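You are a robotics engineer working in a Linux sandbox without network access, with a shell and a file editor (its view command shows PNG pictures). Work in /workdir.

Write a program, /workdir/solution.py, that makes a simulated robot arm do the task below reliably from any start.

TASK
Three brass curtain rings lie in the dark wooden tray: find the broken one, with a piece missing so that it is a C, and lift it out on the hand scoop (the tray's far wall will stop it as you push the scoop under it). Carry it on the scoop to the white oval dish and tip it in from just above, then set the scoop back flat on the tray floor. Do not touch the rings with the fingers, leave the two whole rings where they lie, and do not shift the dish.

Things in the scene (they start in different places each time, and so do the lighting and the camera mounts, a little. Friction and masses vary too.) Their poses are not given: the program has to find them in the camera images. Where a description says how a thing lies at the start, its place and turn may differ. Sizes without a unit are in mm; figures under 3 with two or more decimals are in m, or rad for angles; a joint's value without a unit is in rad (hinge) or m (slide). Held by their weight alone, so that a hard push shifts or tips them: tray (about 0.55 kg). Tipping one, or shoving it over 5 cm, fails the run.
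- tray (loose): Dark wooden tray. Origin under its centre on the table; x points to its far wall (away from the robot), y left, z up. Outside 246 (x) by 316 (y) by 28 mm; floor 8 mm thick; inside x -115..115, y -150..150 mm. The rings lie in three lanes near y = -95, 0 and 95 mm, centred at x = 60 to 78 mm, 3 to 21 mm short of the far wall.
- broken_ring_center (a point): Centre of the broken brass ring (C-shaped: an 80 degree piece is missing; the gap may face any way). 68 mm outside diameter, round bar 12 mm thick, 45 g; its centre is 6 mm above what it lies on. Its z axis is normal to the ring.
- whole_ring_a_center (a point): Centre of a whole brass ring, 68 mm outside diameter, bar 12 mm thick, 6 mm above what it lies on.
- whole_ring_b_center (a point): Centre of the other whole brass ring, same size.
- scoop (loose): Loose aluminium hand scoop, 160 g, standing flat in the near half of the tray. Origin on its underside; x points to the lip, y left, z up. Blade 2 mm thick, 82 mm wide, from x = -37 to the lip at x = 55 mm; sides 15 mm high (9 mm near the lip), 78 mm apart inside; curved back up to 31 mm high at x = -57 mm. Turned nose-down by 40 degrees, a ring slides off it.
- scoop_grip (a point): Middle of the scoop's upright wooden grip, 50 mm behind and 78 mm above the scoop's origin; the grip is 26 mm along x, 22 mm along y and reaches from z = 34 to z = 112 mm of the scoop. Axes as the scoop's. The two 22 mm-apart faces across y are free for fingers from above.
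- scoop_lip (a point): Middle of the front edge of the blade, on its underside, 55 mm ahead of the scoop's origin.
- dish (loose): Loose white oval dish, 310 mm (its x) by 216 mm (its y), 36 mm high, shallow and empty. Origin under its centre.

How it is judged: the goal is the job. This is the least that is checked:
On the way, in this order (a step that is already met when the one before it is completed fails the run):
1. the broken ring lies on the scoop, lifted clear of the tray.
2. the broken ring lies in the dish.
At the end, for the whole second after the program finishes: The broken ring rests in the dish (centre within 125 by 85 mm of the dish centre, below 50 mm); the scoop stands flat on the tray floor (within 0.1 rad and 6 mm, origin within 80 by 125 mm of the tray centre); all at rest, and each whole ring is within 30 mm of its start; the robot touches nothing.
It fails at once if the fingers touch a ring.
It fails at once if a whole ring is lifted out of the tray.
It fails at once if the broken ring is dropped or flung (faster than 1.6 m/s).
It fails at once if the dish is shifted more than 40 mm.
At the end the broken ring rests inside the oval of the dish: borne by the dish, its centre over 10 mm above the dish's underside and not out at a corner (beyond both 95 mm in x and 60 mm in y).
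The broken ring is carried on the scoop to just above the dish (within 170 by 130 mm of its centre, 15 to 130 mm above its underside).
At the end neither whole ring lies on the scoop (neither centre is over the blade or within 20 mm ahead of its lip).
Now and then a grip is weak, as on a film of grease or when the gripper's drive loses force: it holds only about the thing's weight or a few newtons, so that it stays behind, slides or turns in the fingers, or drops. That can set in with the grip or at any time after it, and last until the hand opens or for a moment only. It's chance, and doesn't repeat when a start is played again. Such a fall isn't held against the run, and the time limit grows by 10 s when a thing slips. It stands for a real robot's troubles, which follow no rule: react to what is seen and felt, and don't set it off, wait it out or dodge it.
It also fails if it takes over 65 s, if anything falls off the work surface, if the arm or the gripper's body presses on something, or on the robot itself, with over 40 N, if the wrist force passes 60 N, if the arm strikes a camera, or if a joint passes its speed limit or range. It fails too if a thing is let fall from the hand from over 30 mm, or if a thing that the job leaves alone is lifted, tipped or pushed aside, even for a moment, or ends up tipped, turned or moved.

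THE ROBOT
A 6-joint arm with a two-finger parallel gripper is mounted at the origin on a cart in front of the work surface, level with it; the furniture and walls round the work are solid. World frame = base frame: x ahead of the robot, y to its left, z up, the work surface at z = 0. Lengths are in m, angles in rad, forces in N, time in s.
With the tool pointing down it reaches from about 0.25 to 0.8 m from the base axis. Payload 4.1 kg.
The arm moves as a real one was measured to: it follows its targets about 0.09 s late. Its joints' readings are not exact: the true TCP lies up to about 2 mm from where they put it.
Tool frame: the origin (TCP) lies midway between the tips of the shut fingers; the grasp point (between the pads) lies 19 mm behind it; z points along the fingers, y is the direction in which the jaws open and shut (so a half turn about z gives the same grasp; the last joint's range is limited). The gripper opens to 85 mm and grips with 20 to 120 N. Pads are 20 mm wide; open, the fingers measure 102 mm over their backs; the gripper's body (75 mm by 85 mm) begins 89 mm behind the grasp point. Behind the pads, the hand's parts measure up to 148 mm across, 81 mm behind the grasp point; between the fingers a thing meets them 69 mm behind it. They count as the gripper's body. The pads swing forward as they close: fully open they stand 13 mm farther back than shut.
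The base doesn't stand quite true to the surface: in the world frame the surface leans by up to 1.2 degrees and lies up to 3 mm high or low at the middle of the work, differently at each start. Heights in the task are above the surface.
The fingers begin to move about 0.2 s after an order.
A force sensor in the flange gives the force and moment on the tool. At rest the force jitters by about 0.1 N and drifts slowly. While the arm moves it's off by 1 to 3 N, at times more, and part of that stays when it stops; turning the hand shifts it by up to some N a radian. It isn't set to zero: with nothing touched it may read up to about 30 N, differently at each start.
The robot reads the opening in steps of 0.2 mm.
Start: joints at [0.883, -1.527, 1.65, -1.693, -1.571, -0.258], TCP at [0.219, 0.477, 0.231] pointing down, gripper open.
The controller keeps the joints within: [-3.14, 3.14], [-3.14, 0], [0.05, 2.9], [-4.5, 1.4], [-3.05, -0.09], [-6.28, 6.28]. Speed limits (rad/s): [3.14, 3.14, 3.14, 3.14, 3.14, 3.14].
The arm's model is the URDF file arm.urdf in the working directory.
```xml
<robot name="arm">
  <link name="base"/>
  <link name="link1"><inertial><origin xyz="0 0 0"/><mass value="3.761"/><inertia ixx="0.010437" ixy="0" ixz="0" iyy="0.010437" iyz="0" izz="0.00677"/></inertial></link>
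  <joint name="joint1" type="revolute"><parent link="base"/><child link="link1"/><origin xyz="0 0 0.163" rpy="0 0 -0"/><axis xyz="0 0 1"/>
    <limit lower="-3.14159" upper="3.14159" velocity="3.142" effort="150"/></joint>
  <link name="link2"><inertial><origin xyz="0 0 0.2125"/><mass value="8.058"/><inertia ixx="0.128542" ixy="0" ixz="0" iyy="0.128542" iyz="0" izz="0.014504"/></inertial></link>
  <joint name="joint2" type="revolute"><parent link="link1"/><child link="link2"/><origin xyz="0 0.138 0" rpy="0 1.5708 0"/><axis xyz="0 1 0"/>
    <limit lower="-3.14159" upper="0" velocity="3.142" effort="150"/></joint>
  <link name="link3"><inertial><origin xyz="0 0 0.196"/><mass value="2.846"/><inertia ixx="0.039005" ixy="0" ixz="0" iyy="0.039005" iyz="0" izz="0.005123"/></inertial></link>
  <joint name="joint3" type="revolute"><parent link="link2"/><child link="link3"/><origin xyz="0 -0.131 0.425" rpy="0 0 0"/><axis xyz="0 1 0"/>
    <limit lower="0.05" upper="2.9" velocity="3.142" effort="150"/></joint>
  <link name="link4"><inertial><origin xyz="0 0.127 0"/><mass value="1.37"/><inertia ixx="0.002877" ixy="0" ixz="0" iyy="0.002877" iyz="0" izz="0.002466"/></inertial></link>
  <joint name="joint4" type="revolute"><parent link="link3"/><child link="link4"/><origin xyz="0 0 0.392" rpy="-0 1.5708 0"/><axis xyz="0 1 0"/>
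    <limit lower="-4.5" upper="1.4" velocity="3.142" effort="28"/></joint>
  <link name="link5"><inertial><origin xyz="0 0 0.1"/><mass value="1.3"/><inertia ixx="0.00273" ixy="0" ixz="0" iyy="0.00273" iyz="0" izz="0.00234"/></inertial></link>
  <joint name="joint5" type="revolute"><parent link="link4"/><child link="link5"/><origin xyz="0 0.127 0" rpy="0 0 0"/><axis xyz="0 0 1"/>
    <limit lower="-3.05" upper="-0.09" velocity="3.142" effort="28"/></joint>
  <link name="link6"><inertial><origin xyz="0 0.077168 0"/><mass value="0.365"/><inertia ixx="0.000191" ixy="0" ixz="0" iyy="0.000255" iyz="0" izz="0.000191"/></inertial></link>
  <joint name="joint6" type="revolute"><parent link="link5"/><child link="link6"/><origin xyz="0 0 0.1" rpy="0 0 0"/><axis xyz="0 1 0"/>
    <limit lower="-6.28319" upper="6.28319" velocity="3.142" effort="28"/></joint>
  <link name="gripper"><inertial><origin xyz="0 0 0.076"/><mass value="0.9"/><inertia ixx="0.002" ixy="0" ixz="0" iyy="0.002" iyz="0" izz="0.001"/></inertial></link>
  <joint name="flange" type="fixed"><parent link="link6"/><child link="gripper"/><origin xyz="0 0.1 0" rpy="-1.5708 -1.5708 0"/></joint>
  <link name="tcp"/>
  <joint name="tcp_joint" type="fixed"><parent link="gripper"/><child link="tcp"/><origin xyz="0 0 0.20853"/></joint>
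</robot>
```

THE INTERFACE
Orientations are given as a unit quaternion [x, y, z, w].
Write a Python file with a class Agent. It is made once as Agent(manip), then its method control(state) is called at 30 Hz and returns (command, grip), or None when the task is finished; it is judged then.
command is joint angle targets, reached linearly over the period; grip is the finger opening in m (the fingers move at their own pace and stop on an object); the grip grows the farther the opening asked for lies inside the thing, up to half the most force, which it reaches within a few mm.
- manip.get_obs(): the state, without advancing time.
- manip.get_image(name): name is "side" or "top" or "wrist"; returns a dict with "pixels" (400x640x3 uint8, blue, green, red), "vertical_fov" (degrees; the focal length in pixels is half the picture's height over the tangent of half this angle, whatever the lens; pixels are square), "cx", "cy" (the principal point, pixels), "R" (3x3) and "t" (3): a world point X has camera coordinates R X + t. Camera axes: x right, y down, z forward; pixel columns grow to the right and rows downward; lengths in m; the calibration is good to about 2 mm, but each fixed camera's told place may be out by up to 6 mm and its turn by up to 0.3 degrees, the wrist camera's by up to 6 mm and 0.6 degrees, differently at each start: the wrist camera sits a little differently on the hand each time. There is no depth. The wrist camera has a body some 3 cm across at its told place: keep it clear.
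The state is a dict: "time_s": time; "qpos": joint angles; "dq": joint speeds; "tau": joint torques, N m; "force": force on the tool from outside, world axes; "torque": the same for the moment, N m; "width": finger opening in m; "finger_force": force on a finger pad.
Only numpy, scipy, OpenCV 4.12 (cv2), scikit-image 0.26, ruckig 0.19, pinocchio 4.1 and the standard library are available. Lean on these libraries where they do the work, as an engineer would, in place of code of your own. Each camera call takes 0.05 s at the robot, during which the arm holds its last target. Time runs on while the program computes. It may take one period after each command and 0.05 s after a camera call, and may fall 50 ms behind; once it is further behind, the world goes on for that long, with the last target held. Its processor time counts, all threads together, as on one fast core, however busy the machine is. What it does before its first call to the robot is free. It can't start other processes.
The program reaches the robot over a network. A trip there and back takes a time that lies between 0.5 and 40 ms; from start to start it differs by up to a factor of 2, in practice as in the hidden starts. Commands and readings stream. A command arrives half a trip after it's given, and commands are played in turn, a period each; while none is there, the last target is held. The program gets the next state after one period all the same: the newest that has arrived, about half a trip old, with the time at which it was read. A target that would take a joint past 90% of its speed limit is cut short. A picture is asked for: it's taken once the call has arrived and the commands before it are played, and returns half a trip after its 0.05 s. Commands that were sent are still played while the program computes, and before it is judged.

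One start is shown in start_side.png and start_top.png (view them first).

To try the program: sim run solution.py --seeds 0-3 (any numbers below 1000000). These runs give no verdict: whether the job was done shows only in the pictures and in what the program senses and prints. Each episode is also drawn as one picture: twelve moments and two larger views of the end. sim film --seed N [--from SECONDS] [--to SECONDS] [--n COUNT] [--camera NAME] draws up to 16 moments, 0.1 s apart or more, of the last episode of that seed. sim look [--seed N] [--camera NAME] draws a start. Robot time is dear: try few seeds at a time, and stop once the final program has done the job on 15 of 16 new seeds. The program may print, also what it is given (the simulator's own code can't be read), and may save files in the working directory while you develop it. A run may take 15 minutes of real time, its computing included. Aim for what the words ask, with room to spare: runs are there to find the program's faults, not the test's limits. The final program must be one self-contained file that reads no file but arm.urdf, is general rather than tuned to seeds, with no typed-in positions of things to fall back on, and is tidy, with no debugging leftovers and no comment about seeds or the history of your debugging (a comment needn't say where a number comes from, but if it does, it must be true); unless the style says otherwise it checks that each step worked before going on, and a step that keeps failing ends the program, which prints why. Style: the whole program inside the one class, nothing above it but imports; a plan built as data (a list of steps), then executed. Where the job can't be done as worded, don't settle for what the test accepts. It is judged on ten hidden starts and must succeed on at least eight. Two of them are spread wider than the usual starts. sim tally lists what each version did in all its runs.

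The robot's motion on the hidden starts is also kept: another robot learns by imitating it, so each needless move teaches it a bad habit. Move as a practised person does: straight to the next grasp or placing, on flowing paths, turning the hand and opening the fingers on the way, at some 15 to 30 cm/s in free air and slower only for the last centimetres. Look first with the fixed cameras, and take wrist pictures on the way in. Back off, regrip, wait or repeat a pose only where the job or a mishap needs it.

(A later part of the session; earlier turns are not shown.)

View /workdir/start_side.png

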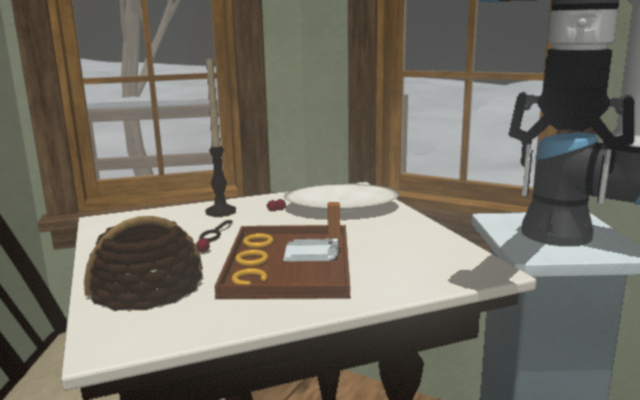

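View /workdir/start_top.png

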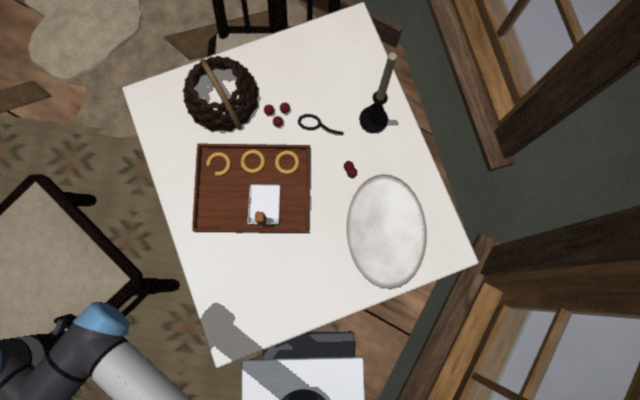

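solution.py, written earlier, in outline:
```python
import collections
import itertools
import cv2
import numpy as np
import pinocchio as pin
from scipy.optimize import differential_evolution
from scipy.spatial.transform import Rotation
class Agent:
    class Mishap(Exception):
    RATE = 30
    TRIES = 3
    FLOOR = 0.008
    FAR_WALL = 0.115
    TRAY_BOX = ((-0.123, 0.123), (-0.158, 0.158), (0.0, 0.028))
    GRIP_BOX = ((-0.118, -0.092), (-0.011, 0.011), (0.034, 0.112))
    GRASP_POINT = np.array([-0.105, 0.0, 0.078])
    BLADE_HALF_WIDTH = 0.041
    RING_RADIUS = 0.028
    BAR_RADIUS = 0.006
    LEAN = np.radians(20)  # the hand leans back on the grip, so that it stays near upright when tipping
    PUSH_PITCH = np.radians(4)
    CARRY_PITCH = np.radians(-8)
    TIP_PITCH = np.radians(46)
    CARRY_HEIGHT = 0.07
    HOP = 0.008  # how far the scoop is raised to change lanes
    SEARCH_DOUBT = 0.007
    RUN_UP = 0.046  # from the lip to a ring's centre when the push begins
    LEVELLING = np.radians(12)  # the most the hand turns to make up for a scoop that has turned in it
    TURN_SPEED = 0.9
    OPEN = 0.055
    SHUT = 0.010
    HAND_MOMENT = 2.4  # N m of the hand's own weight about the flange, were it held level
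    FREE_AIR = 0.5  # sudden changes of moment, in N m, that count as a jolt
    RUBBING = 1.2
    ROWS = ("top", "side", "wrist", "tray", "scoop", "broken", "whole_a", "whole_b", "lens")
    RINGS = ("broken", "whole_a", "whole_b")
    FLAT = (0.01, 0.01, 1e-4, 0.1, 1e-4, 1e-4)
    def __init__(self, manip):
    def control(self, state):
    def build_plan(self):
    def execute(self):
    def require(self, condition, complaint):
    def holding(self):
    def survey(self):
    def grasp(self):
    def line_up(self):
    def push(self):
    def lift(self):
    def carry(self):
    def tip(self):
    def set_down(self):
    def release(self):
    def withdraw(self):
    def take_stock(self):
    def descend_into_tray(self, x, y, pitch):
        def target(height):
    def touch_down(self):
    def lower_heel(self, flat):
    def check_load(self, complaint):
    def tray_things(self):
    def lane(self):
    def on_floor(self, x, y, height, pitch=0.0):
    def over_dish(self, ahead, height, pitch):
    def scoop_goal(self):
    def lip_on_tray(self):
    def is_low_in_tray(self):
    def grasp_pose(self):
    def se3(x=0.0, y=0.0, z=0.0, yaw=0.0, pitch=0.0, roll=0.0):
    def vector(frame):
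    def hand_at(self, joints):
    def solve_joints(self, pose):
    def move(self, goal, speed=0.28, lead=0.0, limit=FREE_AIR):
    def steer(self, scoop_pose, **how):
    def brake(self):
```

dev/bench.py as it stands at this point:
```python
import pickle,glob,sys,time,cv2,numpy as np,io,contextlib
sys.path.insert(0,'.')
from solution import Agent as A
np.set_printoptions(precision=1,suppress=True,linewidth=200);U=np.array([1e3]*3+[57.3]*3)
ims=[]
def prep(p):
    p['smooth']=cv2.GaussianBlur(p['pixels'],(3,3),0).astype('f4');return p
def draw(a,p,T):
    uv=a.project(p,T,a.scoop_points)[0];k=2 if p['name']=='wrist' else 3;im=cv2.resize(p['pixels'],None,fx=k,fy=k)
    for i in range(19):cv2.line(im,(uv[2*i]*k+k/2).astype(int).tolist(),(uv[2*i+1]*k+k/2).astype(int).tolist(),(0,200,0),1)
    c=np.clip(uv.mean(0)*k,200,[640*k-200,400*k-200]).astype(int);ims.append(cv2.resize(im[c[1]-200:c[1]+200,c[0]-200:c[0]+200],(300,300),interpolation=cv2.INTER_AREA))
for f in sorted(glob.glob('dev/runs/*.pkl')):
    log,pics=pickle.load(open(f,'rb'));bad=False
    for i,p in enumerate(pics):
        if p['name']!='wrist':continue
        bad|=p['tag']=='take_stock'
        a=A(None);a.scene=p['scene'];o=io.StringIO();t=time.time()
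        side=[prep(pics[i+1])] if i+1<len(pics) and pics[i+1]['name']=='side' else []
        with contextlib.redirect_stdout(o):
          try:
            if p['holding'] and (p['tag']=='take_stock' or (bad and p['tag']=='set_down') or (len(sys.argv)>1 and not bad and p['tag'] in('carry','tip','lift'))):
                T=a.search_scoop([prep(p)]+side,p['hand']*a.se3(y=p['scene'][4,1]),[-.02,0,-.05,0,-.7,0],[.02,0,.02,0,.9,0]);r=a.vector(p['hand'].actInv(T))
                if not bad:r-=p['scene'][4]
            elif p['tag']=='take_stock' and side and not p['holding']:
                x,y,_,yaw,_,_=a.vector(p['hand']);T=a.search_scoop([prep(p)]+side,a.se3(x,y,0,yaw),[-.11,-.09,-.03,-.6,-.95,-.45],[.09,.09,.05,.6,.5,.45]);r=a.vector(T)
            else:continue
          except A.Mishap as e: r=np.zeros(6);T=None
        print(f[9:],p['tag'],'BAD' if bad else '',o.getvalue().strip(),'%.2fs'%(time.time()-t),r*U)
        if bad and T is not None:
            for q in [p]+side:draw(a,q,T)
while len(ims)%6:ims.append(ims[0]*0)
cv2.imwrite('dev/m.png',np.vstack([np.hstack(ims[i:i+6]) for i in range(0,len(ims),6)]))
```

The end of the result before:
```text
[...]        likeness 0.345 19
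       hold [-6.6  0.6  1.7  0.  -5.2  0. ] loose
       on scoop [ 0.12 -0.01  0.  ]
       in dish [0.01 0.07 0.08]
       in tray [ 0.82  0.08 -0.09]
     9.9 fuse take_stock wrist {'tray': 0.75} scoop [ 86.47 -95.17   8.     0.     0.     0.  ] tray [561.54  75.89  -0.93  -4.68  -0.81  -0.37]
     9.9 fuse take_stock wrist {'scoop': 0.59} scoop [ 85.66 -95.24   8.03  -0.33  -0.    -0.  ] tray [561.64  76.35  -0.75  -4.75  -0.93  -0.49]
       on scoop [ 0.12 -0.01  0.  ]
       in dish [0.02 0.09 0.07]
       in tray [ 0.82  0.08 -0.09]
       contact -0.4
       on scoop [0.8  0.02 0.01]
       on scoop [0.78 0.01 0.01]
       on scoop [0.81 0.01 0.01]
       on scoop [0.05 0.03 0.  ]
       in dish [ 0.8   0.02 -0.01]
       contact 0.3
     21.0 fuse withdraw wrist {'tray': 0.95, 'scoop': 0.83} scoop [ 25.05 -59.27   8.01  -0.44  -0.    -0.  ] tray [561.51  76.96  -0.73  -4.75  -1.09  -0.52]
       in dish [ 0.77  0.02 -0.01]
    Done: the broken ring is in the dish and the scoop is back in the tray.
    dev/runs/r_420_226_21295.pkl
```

```bash
cd /workdir; sim film --seed 8 --from 16.4 --to 17.4 --n 4 --camera side; ls -t pics | head -3; sed -i 's/a.search_scoop(\[prep(p)\]+side,/srch(a,prep(p),side,/g' dev/bench.py; python - <<'E'
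s=open('dev/bench.py').read()
s=s.replace("def draw","def srch(a,p,side,*r):\n    a.picture=lambda n:side[0];a.require=lambda *k:None;return a.search_scoop(p,*r)\ndef draw")
s=s.replace("        with contextlib","        if not side or not bad:continue\n        with contextlib").replace("[-.02,0,-.05,0,-.7,0],[.02,0,.02,0,.9,0]","[-.045,0,-.055,0,-.9,0],[.045,0,.025,0,.9,0]")
open('dev/bench.py','w').write(s)
E
python dev/bench.py; cp pics/$(ls -t pics | head -1) dev/f.png
```

View /workdir/dev/f.png

View /workdir/dev/m.png

```text
picture: /workdir/pics/part_2_8.png
part_2_8.png
film_19_12.png
film_18_11.png
r_420_226_21295.pkl take_stock BAD likeness 0.342 21 0.24s [-6.5  0.6  1.7 -0.  -5.2 -0. ]
r_483_267_21110.pkl take_stock BAD likeness 0.137 36 0.26s [ -2.2   0.4 -58.4   0.    1.9   0. ]
r_483_267_21110.pkl take_stock BAD likeness 0.147 36 0.39s [ -3.    0.2 -59.3   0.    2.4   0. ]
r_483_267_21110.pkl take_stock BAD likeness 0.145 40 0.35s [ -3.2   0.3 -59.6   0.    2.5   0. ]
r_505_168_20334.pkl take_stock BAD likeness 0.455 40 1.02s [468.3  -3.3  58.5  10.9 -35.4  -0.1]
r_505_168_20334.pkl take_stock BAD likeness 0.439 34 1.04s [468.1 -11.1  57.4   6.  -35.    1.9]
r_505_168_20334.pkl take_stock BAD likeness 0.159 60 1.04s [459.1 -64.7  32.4  11.9 -29.5  -7.9]
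r_529_832_21228.pkl take_stock BAD likeness 0.23 28 0.29s [-28.3   0.1 -25.8   0.   13.8   0. ]
r_529_832_21228.pkl set_down BAD likeness 0.281 30 0.28s [-33.2   0.2 -27.6   0.   16.   -0. ]
r_529_832_21228.pkl take_stock BAD likeness 0.279 25 0.31s [ 1.8  0.1 -8.  -0.   0.2  0. ]
```

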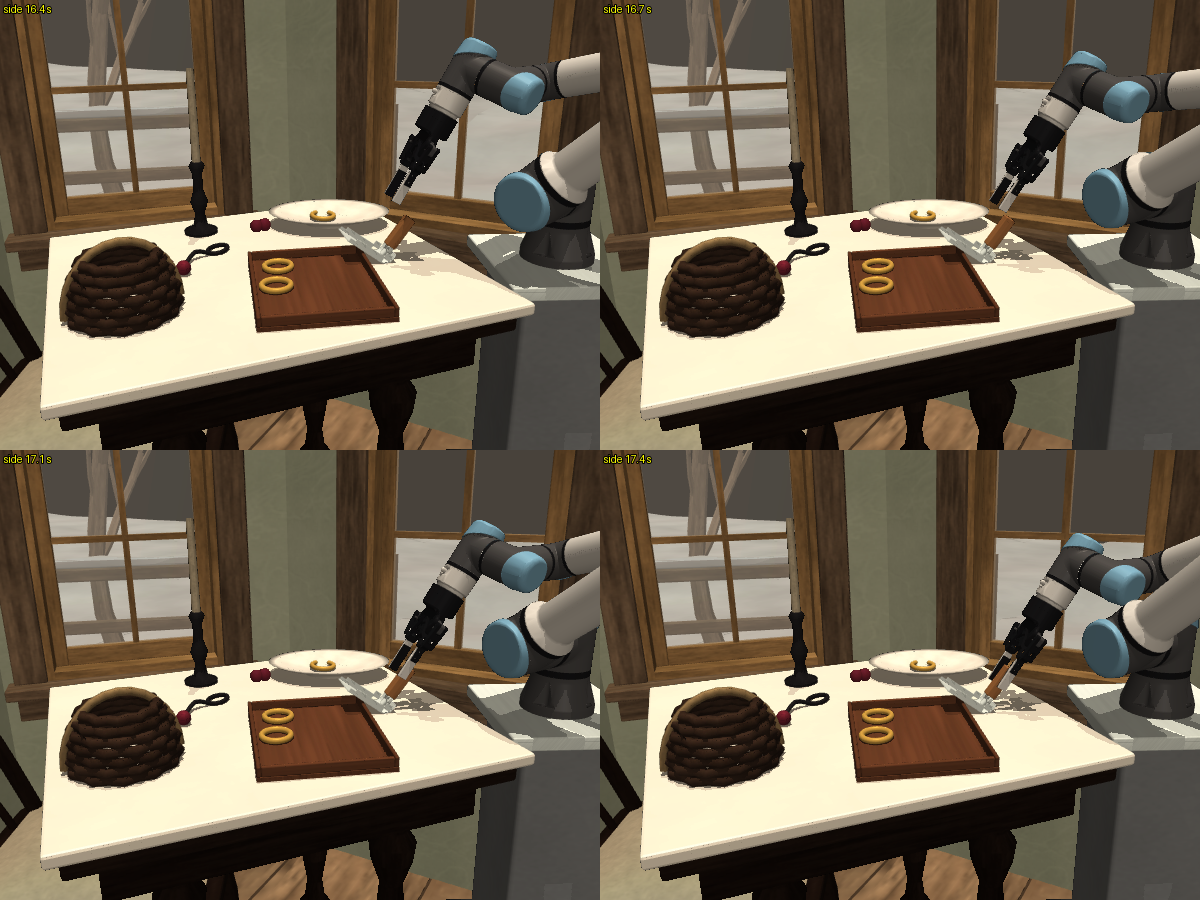

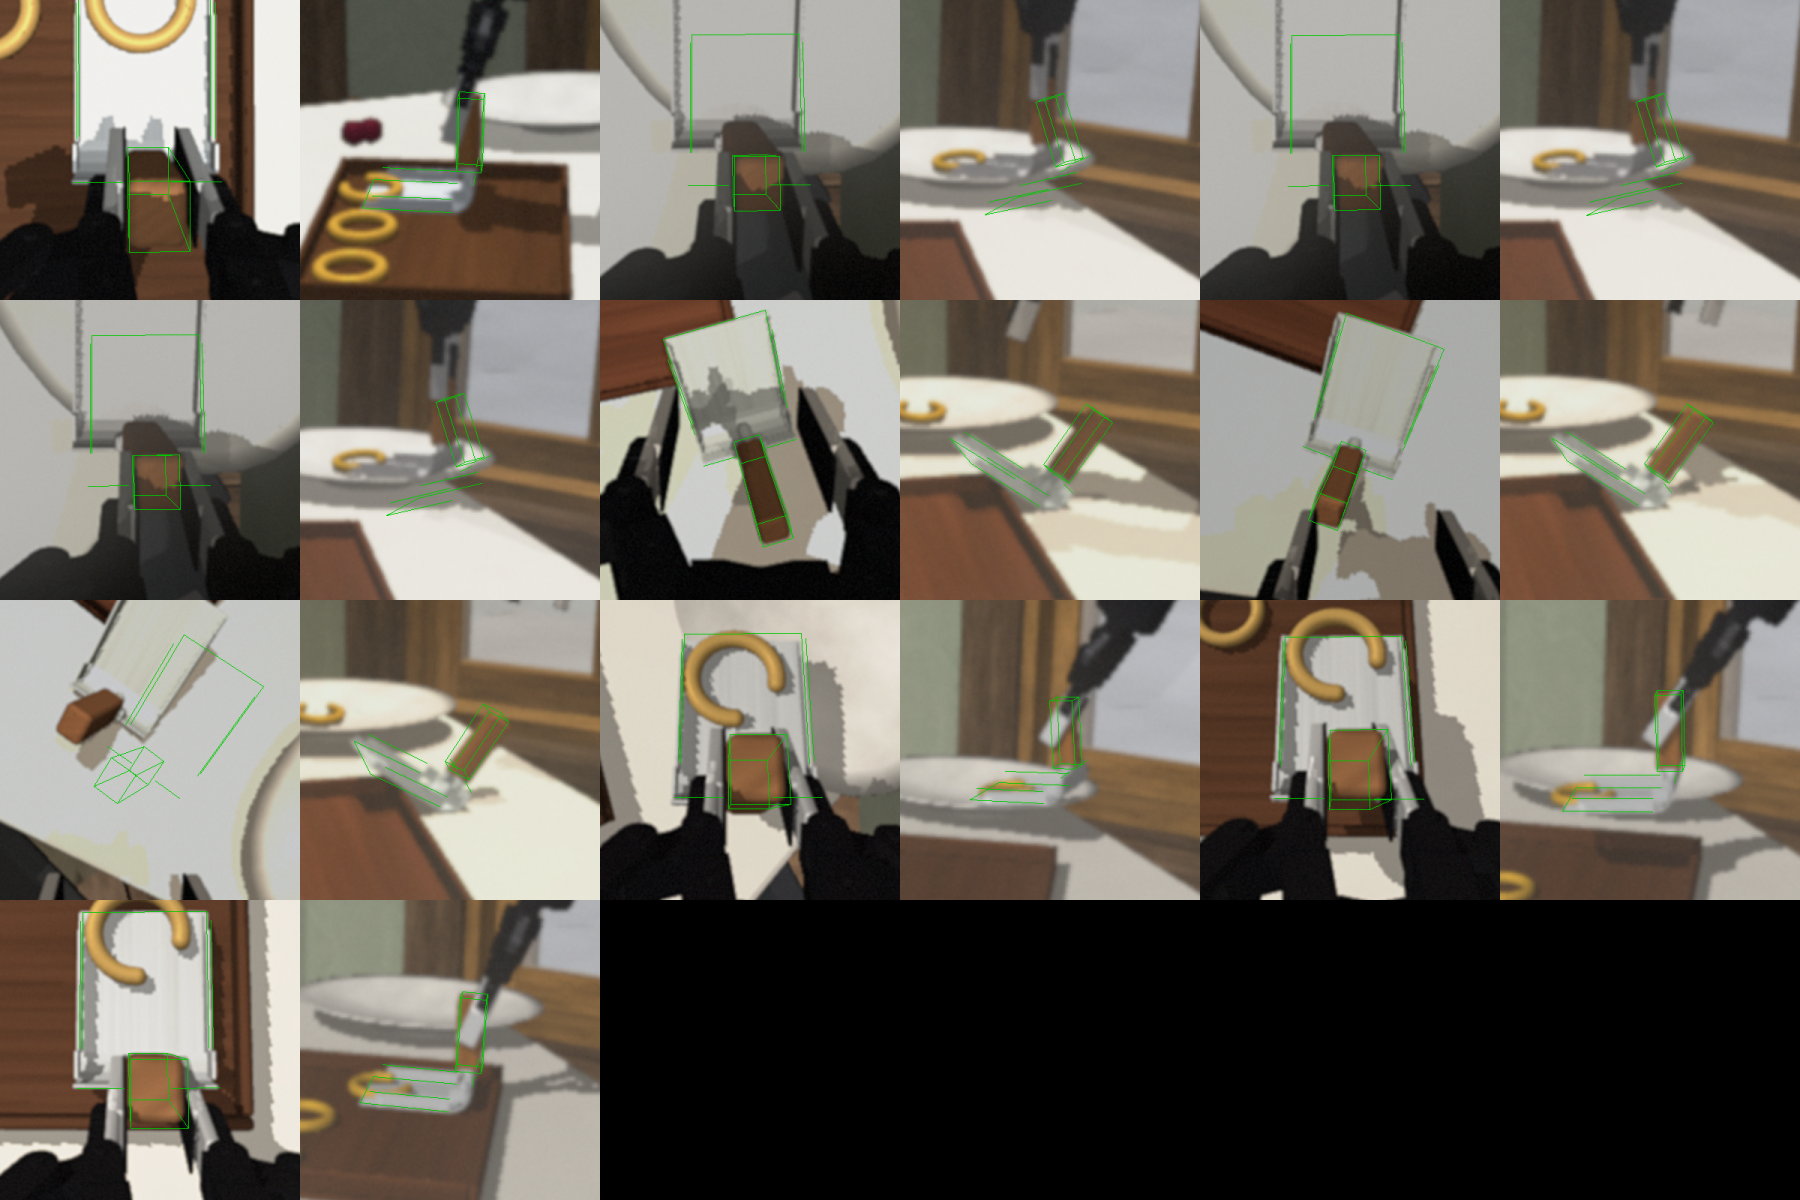

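```bash
cd /workdir; cat > dev/kin.py <<'E'
import sys,pickle,glob,numpy as np,pinocchio as pin
sys.path.insert(0,'.')
from solution import Agent as A
np.set_printoptions(precision=2,suppress=True,linewidth=200)
a=A(None)
def ik(T):
    a.joints=np.array([0,-1.7,2.1,-2.2,-1.57,0.]);p0=a.vector(a.hand_at(a.joints));p=a.vector(T)
    for u in np.linspace(0,1,30):a.joints=a.solve_joints(p0+u*(p-p0))
    return a.joints
def gap(q):
    a.hand_at(q);o=[a.data.oMi[i].translation.copy() for i in range(7)]
    s=o[2];d=a.data.oMi[2].rotation[:,2]
    P=np.array([o[5],o[6],(o[4]+o[5])/2,o[5]-.05*a.data.oMi[5].rotation[:,2]])
    t=np.clip((P-s)@d,0,.425);return np.linalg.norm(P-s-t[:,None]*d,axis=1)
T=a.se3(.53357,.14483,-.001,np.radians(6.68))*a.se3(-.0821,-.1409,.0599,*np.radians([3.3,-35.5,-.4]));pv=a.se3(*a.GRASP_POINT)
H=T*pv*a.se3(pitch=np.radians(23.5))*pv.inverse()
for dz in(0.02,0.01,0):q=ik(a.se3(z=dz)*H);print('crash',H.act(a.GRASP_POINT),q,gap(q)*1e3)
for x in(.28,.30,.32,.34,.36,.40):
  for lean in(0,10,15,20,32):
    q=ik(a.se3(x,0,.086)*a.se3(pitch=np.radians(20-lean))*pv.inverse());print(x,lean,'q3 %.2f'%q[2],gap(q).min().round(3),end=' | ')
  print()
for f in glob.glob('dev/runs/*.pkl'):
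    log=pickle.load(open(f,'rb'))[0];Q=np.array([l['qpos'] for l in log]);print(f,Q[:,2].max().round(2),min(gap(q).min() for q in Q[::3]).round(3))
E
python dev/kin.py
```

```text
crash [ 0.34 -0.03  0.06] [-1.02 -2.44  2.79 -2.15 -1.06 -1.14] [136.32 216.69 152.06  96.15]
crash [ 0.34 -0.03  0.06] [-1.02 -2.41  2.81 -2.2  -1.06 -1.14] [127.35 209.23 144.08  86.45]
crash [ 0.34 -0.03  0.06] [-1.02 -2.38  2.84 -2.25 -1.06 -1.14] [118.37 201.98 136.2   76.6 ]
0.28 0 q3 2.50 0.19 | 0.28 10 q3 2.62 0.154 | 0.28 15 q3 2.68 0.137 | 0.28 20 q3 2.72 0.125 | 0.28 32 q3 2.63 0.159 | 
0.3 0 q3 2.47 0.199 | 0.3 10 q3 2.59 0.16 | 0.3 15 q3 2.65 0.14 | 0.3 20 q3 2.71 0.122 | 0.3 32 q3 2.78 0.118 | 
0.32 0 q3 2.43 0.209 | 0.32 10 q3 2.56 0.168 | 0.32 15 q3 2.63 0.147 | 0.32 20 q3 2.69 0.126 | 0.32 32 q3 2.82 0.087 | 
0.34 0 q3 2.39 0.219 | 0.34 10 q3 2.53 0.178 | 0.34 15 q3 2.59 0.156 | 0.34 20 q3 2.66 0.133 | 0.34 32 q3 2.82 0.079 | 
0.36 0 q3 2.35 0.23 | 0.36 10 q3 2.49 0.189 | 0.36 15 q3 2.56 0.167 | 0.36 20 q3 2.63 0.143 | 0.36 32 q3 2.80 0.082 | 
0.4 0 q3 2.26 0.252 | 0.4 10 q3 2.41 0.213 | 0.4 15 q3 2.48 0.191 | 0.4 20 q3 2.55 0.168 | 0.4 32 q3 2.73 0.107 | 
dev/runs/r_334_425_19667.pkl 2.43 0.206
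dev/runs/r_529_832_21228.pkl 2.69 0.121
dev/runs/r_470_242_19666.pkl 2.55 0.17
dev/runs/r_620_18_19659.pkl 2.44 0.206
dev/runs/r_420_226_21295.pkl 2.64 0.141
dev/runs/r_340_996_20229.pkl 2.59 0.156
dev/runs/r_360_183_19662.pkl 2.36 0.23
dev/runs/r_483_267_20416.pkl 2.64 0.14
dev/runs/r_620_18_20145.pkl 2.46 0.198
dev/runs/r_431_419_20472.pkl 2.54 0.172
dev/runs/r_505_168_20334.pkl 2.6 0.153
dev/runs/r_483_267_21110.pkl 2.64 0.14
dev/runs/r_360_183_20135.pkl 2.36 0.229
```

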